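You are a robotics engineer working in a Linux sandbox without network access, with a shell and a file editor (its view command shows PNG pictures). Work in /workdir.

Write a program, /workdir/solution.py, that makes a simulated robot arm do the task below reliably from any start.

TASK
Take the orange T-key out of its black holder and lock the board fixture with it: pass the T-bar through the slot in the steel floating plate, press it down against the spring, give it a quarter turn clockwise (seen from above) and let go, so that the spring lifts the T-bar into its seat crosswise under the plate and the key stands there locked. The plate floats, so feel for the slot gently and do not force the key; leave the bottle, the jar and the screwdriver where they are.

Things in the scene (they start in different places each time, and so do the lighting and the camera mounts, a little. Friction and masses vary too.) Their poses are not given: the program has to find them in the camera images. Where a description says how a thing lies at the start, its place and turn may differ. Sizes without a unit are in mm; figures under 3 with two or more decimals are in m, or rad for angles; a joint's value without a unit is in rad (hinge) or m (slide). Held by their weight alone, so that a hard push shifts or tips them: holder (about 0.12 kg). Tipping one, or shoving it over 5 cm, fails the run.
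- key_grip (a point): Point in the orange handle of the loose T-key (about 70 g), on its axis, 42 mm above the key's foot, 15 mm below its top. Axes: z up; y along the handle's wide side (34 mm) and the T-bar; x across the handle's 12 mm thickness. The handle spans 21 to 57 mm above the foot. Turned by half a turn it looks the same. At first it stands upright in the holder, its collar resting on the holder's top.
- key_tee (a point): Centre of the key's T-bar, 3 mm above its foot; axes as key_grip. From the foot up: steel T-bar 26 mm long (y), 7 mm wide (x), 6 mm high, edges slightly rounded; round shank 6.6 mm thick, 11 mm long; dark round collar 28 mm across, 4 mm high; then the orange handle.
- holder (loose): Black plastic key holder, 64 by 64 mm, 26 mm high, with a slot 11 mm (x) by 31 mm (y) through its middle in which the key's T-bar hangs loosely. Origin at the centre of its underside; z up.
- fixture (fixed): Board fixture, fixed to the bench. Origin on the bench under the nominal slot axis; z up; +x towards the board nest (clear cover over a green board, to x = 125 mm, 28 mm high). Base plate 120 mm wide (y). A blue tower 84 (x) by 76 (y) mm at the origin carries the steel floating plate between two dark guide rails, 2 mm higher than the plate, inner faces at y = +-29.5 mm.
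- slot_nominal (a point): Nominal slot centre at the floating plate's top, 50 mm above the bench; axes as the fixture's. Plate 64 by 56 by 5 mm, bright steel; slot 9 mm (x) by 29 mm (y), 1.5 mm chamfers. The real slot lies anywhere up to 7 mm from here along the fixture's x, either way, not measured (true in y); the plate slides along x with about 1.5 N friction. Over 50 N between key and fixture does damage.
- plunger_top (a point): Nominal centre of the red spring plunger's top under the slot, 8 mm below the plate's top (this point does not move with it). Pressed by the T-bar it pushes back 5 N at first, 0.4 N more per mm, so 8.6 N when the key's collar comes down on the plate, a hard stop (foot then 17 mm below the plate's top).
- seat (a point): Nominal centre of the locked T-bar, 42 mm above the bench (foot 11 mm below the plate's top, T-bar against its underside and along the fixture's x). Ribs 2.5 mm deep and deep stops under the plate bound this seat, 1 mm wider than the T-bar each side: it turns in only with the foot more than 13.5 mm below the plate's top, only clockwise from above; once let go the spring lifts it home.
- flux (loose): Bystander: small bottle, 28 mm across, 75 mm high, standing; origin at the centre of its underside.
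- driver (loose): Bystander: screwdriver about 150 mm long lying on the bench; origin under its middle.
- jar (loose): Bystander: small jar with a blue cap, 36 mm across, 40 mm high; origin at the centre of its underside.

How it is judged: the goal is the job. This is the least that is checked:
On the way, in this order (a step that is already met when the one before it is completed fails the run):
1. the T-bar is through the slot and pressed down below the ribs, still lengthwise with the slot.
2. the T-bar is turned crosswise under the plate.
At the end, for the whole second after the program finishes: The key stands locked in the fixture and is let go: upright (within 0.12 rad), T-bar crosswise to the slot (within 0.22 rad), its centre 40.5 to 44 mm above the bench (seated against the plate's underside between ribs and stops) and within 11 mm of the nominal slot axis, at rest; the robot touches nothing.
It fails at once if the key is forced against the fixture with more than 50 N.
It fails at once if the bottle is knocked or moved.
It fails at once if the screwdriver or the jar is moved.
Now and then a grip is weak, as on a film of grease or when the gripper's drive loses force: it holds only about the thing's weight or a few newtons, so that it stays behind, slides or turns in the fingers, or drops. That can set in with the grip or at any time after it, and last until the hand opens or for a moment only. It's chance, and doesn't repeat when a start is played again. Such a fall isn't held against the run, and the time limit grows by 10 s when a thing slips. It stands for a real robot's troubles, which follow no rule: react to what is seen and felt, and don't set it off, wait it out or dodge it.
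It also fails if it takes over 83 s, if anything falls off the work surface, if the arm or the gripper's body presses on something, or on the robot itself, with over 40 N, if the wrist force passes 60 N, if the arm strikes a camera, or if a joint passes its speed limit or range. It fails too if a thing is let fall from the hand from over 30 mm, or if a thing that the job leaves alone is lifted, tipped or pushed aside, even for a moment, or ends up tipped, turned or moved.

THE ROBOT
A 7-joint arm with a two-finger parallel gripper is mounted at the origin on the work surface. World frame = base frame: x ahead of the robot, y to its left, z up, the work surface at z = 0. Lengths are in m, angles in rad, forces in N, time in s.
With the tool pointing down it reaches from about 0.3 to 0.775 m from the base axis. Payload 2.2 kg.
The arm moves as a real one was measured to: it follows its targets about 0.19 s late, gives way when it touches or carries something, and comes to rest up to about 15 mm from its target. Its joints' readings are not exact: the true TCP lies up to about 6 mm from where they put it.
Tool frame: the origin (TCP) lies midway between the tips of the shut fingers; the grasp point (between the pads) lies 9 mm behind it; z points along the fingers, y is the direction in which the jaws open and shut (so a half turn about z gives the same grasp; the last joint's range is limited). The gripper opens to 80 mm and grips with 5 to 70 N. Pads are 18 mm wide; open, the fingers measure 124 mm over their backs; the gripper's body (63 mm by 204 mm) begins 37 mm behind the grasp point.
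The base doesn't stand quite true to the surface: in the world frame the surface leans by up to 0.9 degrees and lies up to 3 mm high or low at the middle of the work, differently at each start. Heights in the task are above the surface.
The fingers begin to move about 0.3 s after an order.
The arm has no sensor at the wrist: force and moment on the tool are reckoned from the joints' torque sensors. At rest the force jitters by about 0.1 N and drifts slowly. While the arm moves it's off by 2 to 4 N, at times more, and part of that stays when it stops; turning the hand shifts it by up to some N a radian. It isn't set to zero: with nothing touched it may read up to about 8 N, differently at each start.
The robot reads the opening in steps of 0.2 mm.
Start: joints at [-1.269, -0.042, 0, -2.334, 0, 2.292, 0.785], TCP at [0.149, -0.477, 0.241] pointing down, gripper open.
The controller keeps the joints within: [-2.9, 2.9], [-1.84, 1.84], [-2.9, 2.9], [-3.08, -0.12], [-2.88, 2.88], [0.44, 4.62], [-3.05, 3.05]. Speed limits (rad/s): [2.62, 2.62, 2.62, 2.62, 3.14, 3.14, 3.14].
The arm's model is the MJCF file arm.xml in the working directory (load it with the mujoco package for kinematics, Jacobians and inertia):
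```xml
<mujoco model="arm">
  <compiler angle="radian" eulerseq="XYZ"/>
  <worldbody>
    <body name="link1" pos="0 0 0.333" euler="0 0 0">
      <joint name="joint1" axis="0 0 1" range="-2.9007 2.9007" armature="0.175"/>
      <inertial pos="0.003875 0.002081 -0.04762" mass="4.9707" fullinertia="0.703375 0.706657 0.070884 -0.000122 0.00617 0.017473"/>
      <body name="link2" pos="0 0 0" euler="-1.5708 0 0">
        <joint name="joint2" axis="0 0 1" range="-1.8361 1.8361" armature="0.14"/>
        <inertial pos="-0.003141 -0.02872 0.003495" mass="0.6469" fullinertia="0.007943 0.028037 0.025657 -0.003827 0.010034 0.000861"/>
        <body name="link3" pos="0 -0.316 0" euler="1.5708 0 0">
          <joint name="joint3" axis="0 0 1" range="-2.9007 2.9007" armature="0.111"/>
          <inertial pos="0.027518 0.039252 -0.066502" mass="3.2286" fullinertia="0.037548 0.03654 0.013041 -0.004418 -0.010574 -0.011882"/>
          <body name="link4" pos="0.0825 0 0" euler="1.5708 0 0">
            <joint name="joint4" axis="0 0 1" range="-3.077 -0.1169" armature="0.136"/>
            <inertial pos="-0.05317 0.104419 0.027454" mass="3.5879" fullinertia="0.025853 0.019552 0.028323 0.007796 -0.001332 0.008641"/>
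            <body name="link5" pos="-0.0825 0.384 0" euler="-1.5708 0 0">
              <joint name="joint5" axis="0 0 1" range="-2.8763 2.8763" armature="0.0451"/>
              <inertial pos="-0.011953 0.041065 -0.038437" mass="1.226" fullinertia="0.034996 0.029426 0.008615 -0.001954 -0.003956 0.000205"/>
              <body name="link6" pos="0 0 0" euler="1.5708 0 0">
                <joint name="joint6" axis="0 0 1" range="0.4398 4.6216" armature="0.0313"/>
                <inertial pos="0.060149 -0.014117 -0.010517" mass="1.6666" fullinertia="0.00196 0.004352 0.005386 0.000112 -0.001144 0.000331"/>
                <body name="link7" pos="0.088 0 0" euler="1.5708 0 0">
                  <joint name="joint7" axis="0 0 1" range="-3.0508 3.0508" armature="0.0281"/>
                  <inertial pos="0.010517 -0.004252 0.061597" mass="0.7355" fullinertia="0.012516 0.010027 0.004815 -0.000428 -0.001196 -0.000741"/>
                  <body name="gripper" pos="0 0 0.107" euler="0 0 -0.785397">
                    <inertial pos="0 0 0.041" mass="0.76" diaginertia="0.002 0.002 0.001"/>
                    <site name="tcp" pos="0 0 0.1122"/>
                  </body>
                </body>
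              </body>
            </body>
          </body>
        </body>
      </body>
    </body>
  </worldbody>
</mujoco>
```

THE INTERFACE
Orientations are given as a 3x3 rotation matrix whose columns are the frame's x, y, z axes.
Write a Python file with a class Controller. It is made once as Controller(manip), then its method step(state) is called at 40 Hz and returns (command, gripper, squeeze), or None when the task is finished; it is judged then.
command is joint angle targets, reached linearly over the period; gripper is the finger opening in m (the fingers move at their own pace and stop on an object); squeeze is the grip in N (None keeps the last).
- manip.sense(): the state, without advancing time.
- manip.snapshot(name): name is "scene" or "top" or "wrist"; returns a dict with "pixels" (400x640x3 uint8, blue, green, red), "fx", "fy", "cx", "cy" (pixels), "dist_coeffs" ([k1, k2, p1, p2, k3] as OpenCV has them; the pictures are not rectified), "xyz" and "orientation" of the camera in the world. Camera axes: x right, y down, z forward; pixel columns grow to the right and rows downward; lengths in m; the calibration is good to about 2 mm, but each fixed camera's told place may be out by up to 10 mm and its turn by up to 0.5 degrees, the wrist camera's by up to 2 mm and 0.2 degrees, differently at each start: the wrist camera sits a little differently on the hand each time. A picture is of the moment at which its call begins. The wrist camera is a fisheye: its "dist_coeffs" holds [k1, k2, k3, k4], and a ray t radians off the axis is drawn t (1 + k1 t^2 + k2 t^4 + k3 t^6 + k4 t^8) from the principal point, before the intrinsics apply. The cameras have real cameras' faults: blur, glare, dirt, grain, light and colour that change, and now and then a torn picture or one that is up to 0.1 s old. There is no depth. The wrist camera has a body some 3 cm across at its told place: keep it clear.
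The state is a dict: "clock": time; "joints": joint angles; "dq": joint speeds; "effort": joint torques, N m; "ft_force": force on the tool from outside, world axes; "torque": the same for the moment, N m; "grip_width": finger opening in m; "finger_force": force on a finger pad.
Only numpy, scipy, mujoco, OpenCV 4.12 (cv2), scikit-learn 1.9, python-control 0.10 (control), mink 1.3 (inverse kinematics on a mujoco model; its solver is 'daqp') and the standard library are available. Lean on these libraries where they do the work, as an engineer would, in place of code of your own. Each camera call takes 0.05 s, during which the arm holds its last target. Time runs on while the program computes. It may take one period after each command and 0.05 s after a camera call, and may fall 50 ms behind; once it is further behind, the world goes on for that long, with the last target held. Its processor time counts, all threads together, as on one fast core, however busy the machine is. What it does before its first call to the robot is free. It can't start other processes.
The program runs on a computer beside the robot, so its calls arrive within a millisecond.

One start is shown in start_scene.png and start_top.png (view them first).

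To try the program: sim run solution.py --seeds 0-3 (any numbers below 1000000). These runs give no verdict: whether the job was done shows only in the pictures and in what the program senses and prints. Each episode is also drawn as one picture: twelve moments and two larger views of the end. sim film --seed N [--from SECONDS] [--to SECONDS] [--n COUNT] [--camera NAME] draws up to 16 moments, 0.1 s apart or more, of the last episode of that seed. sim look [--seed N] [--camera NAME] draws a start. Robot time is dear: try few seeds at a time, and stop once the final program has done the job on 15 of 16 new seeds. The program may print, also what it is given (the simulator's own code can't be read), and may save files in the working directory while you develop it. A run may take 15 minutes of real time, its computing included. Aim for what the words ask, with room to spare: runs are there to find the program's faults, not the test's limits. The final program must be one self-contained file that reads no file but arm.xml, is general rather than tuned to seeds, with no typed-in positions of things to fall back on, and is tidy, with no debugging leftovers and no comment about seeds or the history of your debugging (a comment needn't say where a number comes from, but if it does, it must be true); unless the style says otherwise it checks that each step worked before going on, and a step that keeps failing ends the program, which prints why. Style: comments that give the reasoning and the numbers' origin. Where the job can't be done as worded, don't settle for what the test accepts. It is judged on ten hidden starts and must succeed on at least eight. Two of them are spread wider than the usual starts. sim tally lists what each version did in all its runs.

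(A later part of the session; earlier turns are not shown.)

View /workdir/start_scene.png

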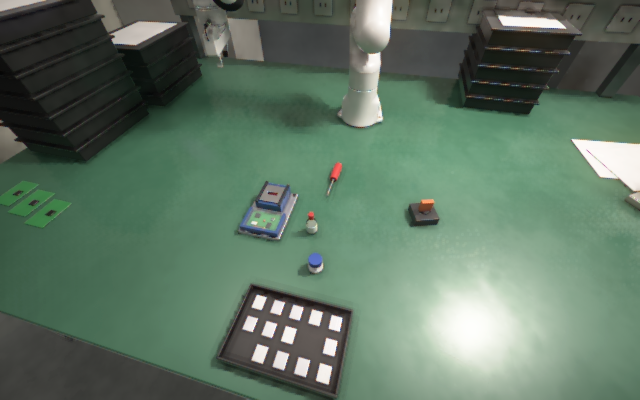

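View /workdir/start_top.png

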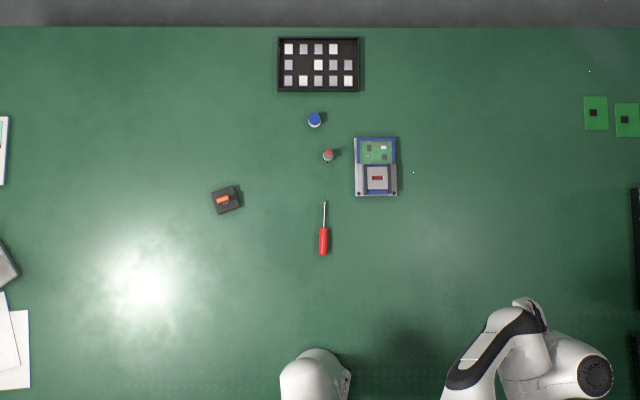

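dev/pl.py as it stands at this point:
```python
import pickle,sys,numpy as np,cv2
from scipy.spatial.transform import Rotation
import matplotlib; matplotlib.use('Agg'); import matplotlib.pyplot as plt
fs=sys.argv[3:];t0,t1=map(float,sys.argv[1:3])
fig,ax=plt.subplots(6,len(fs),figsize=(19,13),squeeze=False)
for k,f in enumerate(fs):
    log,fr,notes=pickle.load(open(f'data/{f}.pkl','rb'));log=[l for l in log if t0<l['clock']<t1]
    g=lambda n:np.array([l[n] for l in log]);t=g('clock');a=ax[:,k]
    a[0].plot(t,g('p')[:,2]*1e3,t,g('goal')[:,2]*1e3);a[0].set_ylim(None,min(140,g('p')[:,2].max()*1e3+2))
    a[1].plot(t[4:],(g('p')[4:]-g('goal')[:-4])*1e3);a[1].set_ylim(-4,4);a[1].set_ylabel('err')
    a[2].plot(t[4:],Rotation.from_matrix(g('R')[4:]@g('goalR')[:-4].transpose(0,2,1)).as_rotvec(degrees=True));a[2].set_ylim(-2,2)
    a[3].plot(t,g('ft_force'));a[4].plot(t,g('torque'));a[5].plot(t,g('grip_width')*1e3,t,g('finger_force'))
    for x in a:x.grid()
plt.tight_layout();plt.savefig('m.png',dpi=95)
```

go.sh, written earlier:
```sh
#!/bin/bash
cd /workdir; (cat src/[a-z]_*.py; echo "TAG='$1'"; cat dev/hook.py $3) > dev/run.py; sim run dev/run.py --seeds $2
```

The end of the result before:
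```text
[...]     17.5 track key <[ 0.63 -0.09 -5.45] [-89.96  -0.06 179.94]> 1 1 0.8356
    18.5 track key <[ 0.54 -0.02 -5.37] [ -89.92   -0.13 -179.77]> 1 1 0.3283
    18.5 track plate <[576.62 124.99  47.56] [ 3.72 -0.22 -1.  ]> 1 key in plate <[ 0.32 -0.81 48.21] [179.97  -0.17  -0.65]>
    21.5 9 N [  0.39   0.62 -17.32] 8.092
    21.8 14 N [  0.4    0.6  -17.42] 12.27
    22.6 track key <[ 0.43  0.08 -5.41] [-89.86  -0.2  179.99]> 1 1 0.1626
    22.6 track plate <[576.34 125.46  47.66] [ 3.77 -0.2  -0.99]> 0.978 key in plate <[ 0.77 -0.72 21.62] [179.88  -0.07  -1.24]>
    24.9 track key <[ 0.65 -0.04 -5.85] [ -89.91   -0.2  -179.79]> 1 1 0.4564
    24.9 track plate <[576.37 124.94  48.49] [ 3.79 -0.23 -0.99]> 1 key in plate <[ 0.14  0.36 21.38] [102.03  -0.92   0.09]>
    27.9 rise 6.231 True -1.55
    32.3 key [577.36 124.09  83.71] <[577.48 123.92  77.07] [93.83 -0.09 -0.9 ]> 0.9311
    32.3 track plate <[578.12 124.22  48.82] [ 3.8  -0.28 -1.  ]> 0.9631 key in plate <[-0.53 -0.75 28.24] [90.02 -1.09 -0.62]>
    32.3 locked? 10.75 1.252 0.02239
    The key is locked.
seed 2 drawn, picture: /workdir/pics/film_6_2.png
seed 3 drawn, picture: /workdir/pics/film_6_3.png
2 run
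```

```bash
cd /workdir; python dev/pl.py 9 31 b_0 b_1; dev/go.sh c 10-17 > c.txt; grep -v "track\|plate1\|closed\| 9 N" c.txt
```

View /workdir/m.png

```text
seed 10: ran (44.51 s, 1.11 s of it while the program computed)
  peaks (forces smoothed over 0.04 s; joint_speed as a share of its limit): {'wrist_N': 17.61, 'joint_speed': 0.47}
  printed:
    data/c_0.pkl
    5.0 plate2 <[ 590.17 -295.24   46.13] [-15.87   0.25  -0.84]> 0.8755
    9.0 key [435.14 108.63  52.14] <[436.11 108.31  46.52] [36.9   1.22  0.17]> 0.8579
    12.0 held <[ 0.09 -1.77 -9.04] [  90.     -0.01 -179.57]> 1
    21.6 14 N [  0.39   0.38 -18.19] 13.09
    Setback: the key jams while turning.
    28.6 key [ 592.59 -296.29   80.7 ] <[ 592.5  -295.95   72.24] [-70.74   1.    -0.52]> 0.8952
    31.6 held <[ 0.24 -1.67 -9.09] [ 90.     0.14 179.38]> 0.9326
    32.9 14 N [  0.11   0.57 -17.77] 12.14
    38.5 rise 6.53 True -1.977
    42.9 key [ 594.   -295.08   83.43] <[ 594.17 -294.89   75.54] [-105.81   -0.37   -0.43]> 0.9886
    42.9 locked? 11.07 0.4936 0.2669
    The key is locked.
seed 11: ran (39.62 s, 0.89 s of it while the program computed)
  peaks (forces smoothed over 0.04 s; joint_speed as a share of its limit): {'wrist_N': 17.63, 'joint_speed': 0.66}
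  printed:
    data/c_1.pkl
    4.9 plate2 <[ 371.79 -323.84   45.02] [158.45   0.16   0.84]> 0.9434
    11.6 key [390.41 297.93  43.38] <[390.33 298.92  41.42] [152.5    0.83  -0.18]> 0.9396
    17.4 held <[-1.04  0.39 -8.85] [ -90.     -0.11 -179.94]> 1
    27.2 14 N [ -0.48  -0.33 -16.61] 12.95
    33.5 rise 6.128 True -1.719
    38.0 key [ 371.15 -322.86   84.89] <[ 372.44 -322.98   74.64] [67.6  -0.04 -0.71]> 0.87
    38.0 locked? 10.9 0.9884 -0.8653
    The key is locked.
seed 12: ran (61.2 s, 1.45 s of it while the program computed)
  peaks (forces smoothed over 0.04 s; joint_speed as a share of its limit): {'wrist_N': 16.56, 'joint_speed': 0.82}
  printed:
    data/c_3.pkl
    6.0 plate2 <[410.26 244.86  48.01] [-14.71  -0.29  -1.06]> 1
    10.0 key [ 526.52 -102.17   52.92] <[ 526.31 -101.64   48.57] [144.39  -0.66  -1.49]> 0.8962
    12.9 held <[ 0.31 -0.65 -8.57] [-90.    -0.11 179.  ]> 0.9824
    Setback: the key slid in the fingers.
    19.4 key [ 526.41 -101.02   52.79] <[ 526.35 -100.52   48.04] [142.72  -0.84  -0.09]> 0.8548
    22.4 held <[ 0.11 -0.78 -8.57] [ -90.01   -0.07 -179.82]> 1
    31.9 14 N [ -0.84  -0.16 -19.13] 14.02
    Setback: the key jams while turning.
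    38.9 key [414.96 246.79  79.29] <[415.21 246.98  75.05] [100.87   0.28  -1.49]> 0.9122
    Setback: the grip is weak.
    46.3 key [415.04 246.66  78.94] <[415.2  246.8   75.09] [100.29   0.05  -1.12]> 0.8768
    49.5 held <[-0.29  0.22 -8.25] [-90.09   0.02 179.37]> 0.9053
    50.2 14 N [  1.64   4.14 -17.24] 6.813
    55.2 rise 6.211 True -2.164
    59.6 key [413.75 243.38  80.48] <[414.17 243.1   77.86] [74.79  0.46 -2.75]> 0.8262
    59.6 locked? 10.64 2.298 -0.5727
    The key is locked.
seed 13: ran (53.22 s, 1.22 s of it while the program computed)
  peaks (forces smoothed over 0.04 s; joint_speed as a share of its limit): {'wrist_N': 16.74, 'joint_speed': 0.53}
  printed:
    data/c_2.pkl
    4.9 plate2 <[483.09 135.26  50.51] [-10.78   0.07  -0.73]> 1
    8.8 key [ 569.09 -125.35   48.84] <[ 569.3  -125.3    46.13] [150.09  -0.95   0.11]> 0.9675
    12.1 held <[-0.27  0.41 -8.65] [ -90.03    0.   -179.9 ]> 1
    21.1 14 N [  0.57   0.62 -18.42] 12
    Setback: the key jams while turning.
    27.6 key [485.19 135.63  80.14] <[485.06 135.97  76.46] [138.36  -0.68   0.51]> 0.9444
    30.7 held <[-0.43  0.81 -8.59] [ -90.04    0.14 -179.47]> 1
    31.4 14 N [  1.46   1.4  -17.3 ] 7.204
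    Setback: the key jams while turning.
    37.9 key [486.17 134.29  79.26] <[486.97 134.94  76.86] [109.62  -0.35   0.49]> 0.9278
    40.9 held <[-0.76  0.78 -8.36] [ -90.1     0.19 -179.37]> 0.9459
    41.7 14 N [  0.97   1.06 -17.83] 7.161
    47.2 rise 6.233 True -1.838
    51.6 key [486.86 131.11  83.41] <[486.82 132.1   79.8 ] [78.32 -0.52 -1.01]> 0.7721
    51.6 locked? 11.43 1.543 -0.8715
    The key is locked.
seed 14: ran (35.52 s, 0.92 s of it while the program computed)
  peaks (forces smoothed over 0.04 s; joint_speed as a share of its limit): {'wrist_N': 15.24, 'joint_speed': 0.48}
  printed:
    data/c_4.pkl
    5.4 plate2 <[584.09 221.71  47.11] [16.52 -0.25 -1.31]> 0.9728
    9.7 key [ 432.04 -305.75   57.96] <[ 430.64 -305.27   51.16] [23.19  1.28  1.07]> 0.8399
    12.7 held <[ 0.98  1.04 -8.14] [  89.87   -0.13 -179.35]> 0.8682
    23.0 14 N [  0.18   0.66 -15.14] 11.96
    29.6 rise 6.304 True -1.884
    34.0 key [583.11 222.01  83.08] <[583.46 222.42  77.21] [-74.29  -0.79   0.82]> 0.9683
    34.0 locked? 10.46 0.7258 -0.9201
    The key is locked.
seed 15: ran (34.75 s, 0.85 s of it while the program computed)
  peaks (forces smoothed over 0.04 s; joint_speed as a share of its limit): {'wrist_N': 16.38, 'joint_speed': 0.45}
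  printed:
    data/c_5.pkl
    4.8 plate2 <[ 479.4  -215.8    44.45] [-20.71  -0.02  -0.39]> 0.9909
    8.9 key [467.47 212.62  51.34] <[467.05 212.74  47.46] [156.05  -0.79  -0.37]> 0.9853
    11.8 held <[ 0.37 -1.91 -8.75] [-90.03   0.03 179.72]> 1
    22.2 14 N [  0.53   0.25 -17.97] 12.24
    28.8 rise 6.22 True -1.767
    33.2 key [ 483.79 -215.7    87.32] <[ 483.2  -215.83   73.51] [68.4  -0.93 -0.21]> 0.9322
    33.2 locked? 10.78 1.296 -0.8468
    The key is locked.
seed 16: ran (35.89 s, 0.79 s of it while the program computed)
  peaks (forces smoothed over 0.04 s; joint_speed as a share of its limit): {'wrist_N': 16.43, 'joint_speed': 0.66}
  printed:
    data/c_6.pkl
    5.1 plate2 <[449.81 273.6   51.34] [-6.89  0.1  -0.99]> 0.9708
    9.9 key [ 578.86 -173.9    55.06] <[ 578.89 -174.59   53.04] [40.65  0.76 -1.28]> 0.9768
    13.7 held <[-0.76  0.21 -8.69] [-89.99  -0.04 179.06]> 1
    23.5 14 N [  0.48   0.78 -15.89] 12.85
    30.0 rise 6.32 True -1.699
    34.4 key [449.04 273.67  87.82] <[449.95 274.33  80.46] [81.56  0.33 -1.23]> 0.839
    34.4 locked? 11.02 1.399 -1.526
    The key is locked.
seed 17: stopped at 8.68 s: the force at the wrist passed 60 N (8.68 s, 0.65 s of it while the program computed)
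  peaks (forces smoothed over 0.04 s; joint_speed as a share of its limit): {'wrist_N': 60.71, 'joint_speed': 0.6}
  printed:
    data/c_7.pkl
    5.2 plate2 <[ 587.21 -227.97   47.21] [-6.11  0.12 -0.66]> 1
seed 10 drawn, picture: /workdir/pics/film_14_10.png
seed 11 drawn, picture: /workdir/pics/film_14_11.png
seed 12 drawn, picture: /workdir/pics/film_14_12.png
seed 13 drawn, picture: /workdir/pics/film_14_13.png
seed 14 drawn, picture: /workdir/pics/film_14_14.png
seed 15 drawn, picture: /workdir/pics/film_14_15.png
seed 16 drawn, picture: /workdir/pics/film_14_16.png
seed 17 drawn, picture: /workdir/pics/film_14_17.png
8 run
```

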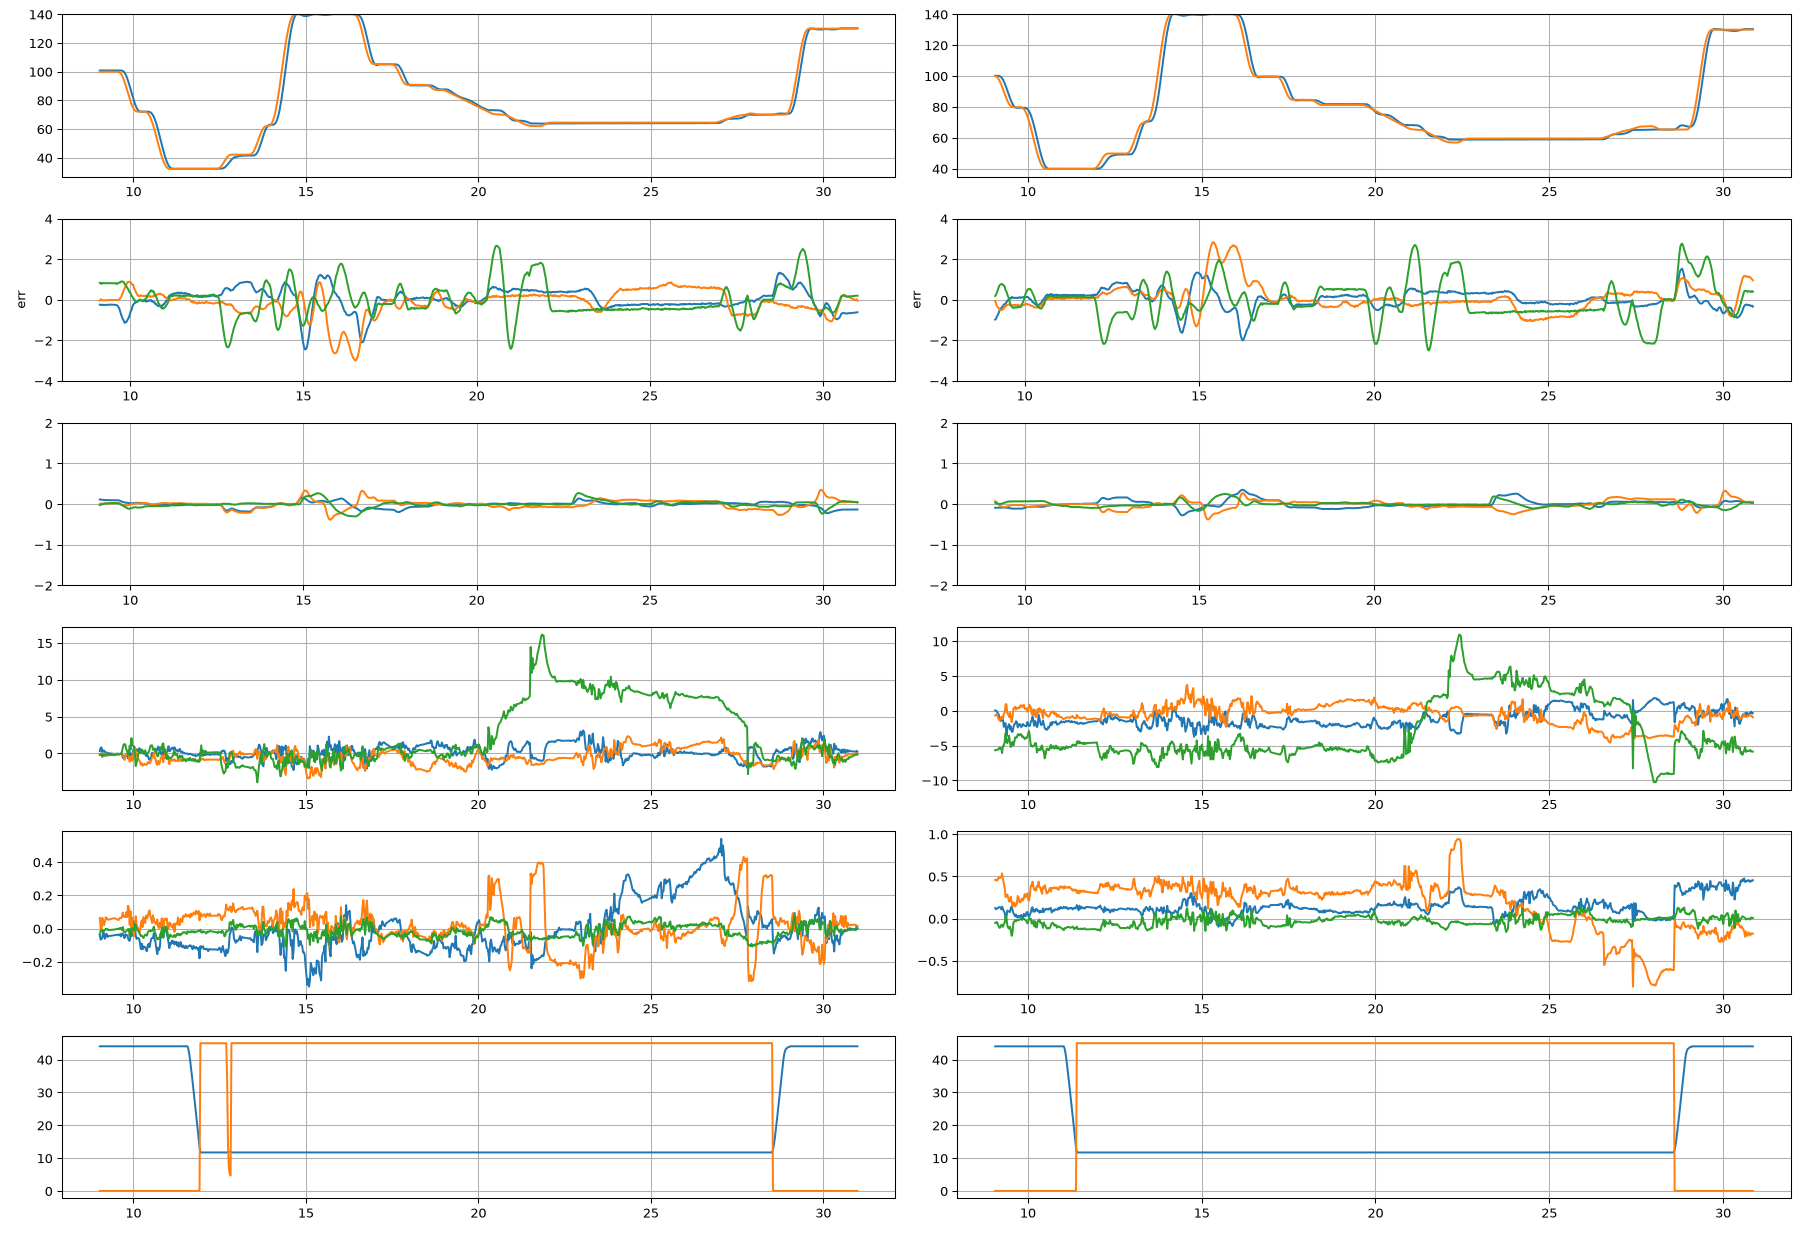

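```bash
cd /workdir; python dev/pl.py 19 43 c_0 c_2 c_3; grep -A32 "seed 12:" c.txt; sim film --seed 17 --from 6.5 --to 8.7 --n 12
```

View /workdir/m.png

View /workdir/pics/film_14_17.png

```text
seed 12: ran (61.2 s, 1.45 s of it while the program computed)
  peaks (forces smoothed over 0.04 s; joint_speed as a share of its limit): {'wrist_N': 16.56, 'joint_speed': 0.82}
  printed:
    data/c_3.pkl
    4.1 plate1 0.7344 <[410.08 244.82  47.74] [-14.75  -0.05  -0.17]> 1
    6.0 plate2 <[410.26 244.86  48.01] [-14.71  -0.29  -1.06]> 1
    10.0 key [ 526.52 -102.17   52.92] <[ 526.31 -101.64   48.57] [144.39  -0.66  -1.49]> 0.8962
    12.9 closed <[-0.09 -0.26 -8.72] [-90.     0.66 178.52]> 0.01172 44.89
    12.9 held <[ 0.31 -0.65 -8.57] [-90.    -0.11 179.  ]> 0.9824
    13.9 track key <[ 0.35 -0.48  0.01] [-89.99  -0.11 179.41]> 0.4316 0.9746 8.584
    Setback: the key slid in the fingers.
    19.4 key [ 526.41 -101.02   52.79] <[ 526.35 -100.52   48.04] [142.72  -0.84  -0.09]> 0.8548
    22.4 closed <[-0.04 -0.27 -8.63] [-90.02   0.87 179.87]> 0.01172 44.84
    22.4 held <[ 0.11 -0.78 -8.57] [ -90.01   -0.07 -179.82]> 1
    23.4 track key <[ 0.17 -0.79 -8.49] [ -90.01   -0.08 -179.49]> 1 1 0.1682
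    27.4 track key <[ 0.03 -0.76 -8.48] [ -90.01   -0.12 -179.26]> 1 1 0.3138
    28.4 track key <[ 0.03 -0.72 -8.41] [ -90.01   -0.16 -179.04]> 0.9502 0.9502 0.1722
    28.4 track plate <[410.24 244.83  48.12] [-14.68  -0.31  -1.08]> 1 key in plate <[-0.01 -0.81 48.41] [-180.     -0.29   -0.83]>
    31.6 9 N [ -0.82  -0.23 -18.96] 8.308
    31.9 14 N [ -0.84  -0.16 -19.13] 14.02
    32.8 track key <[-0.23 -0.66 -8.36] [ -90.     -0.2  -179.07]> 1 1 0.2565
    32.8 track plate <[409.93 245.27  48.15] [-14.65  -0.31  -1.07]> 1 key in plate <[ 0.07 -1.4  20.05] [179.94  -0.31  -1.06]>
    Setback: the key jams while turning.
    38.9 key [414.96 246.79  79.29] <[415.21 246.98  75.05] [100.87   0.28  -1.49]> 0.9122
    38.9 track plate <[412.6  243.41  49.04] [-14.68  -0.4   -1.08]> 1 key in plate <[ 1.8   3.63 26.07] [115.56  -0.87  -1.59]>
    42.2 closed <[-0.06  0.07 -8.65] [-89.95  -0.28 178.52]> 0.01192 4.557
    Setback: the grip is weak.
    46.3 key [415.04 246.66  78.94] <[415.2  246.8   75.09] [100.29   0.05  -1.12]> 0.8768
    46.3 track plate <[412.7  243.35  49.25] [-14.67  -0.49  -1.09]> 0.9825 key in plate <[ 1.77  3.48 25.9 ] [114.96  -1.14  -1.14]>
    49.5 closed <[-0.06 -0.01 -8.6 ] [-89.94  -0.02 178.9 ]> 0.01172 44.94
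    49.5 held <[-0.29  0.22 -8.25] [-90.09   0.02 179.37]> 0.9053
    50.1 9 N [  1.54   4.1  -17.27] 6.813
    50.2 14 N [  1.64   4.14 -17.24] 6.813
picture: /workdir/pics/part_0_17.png
```

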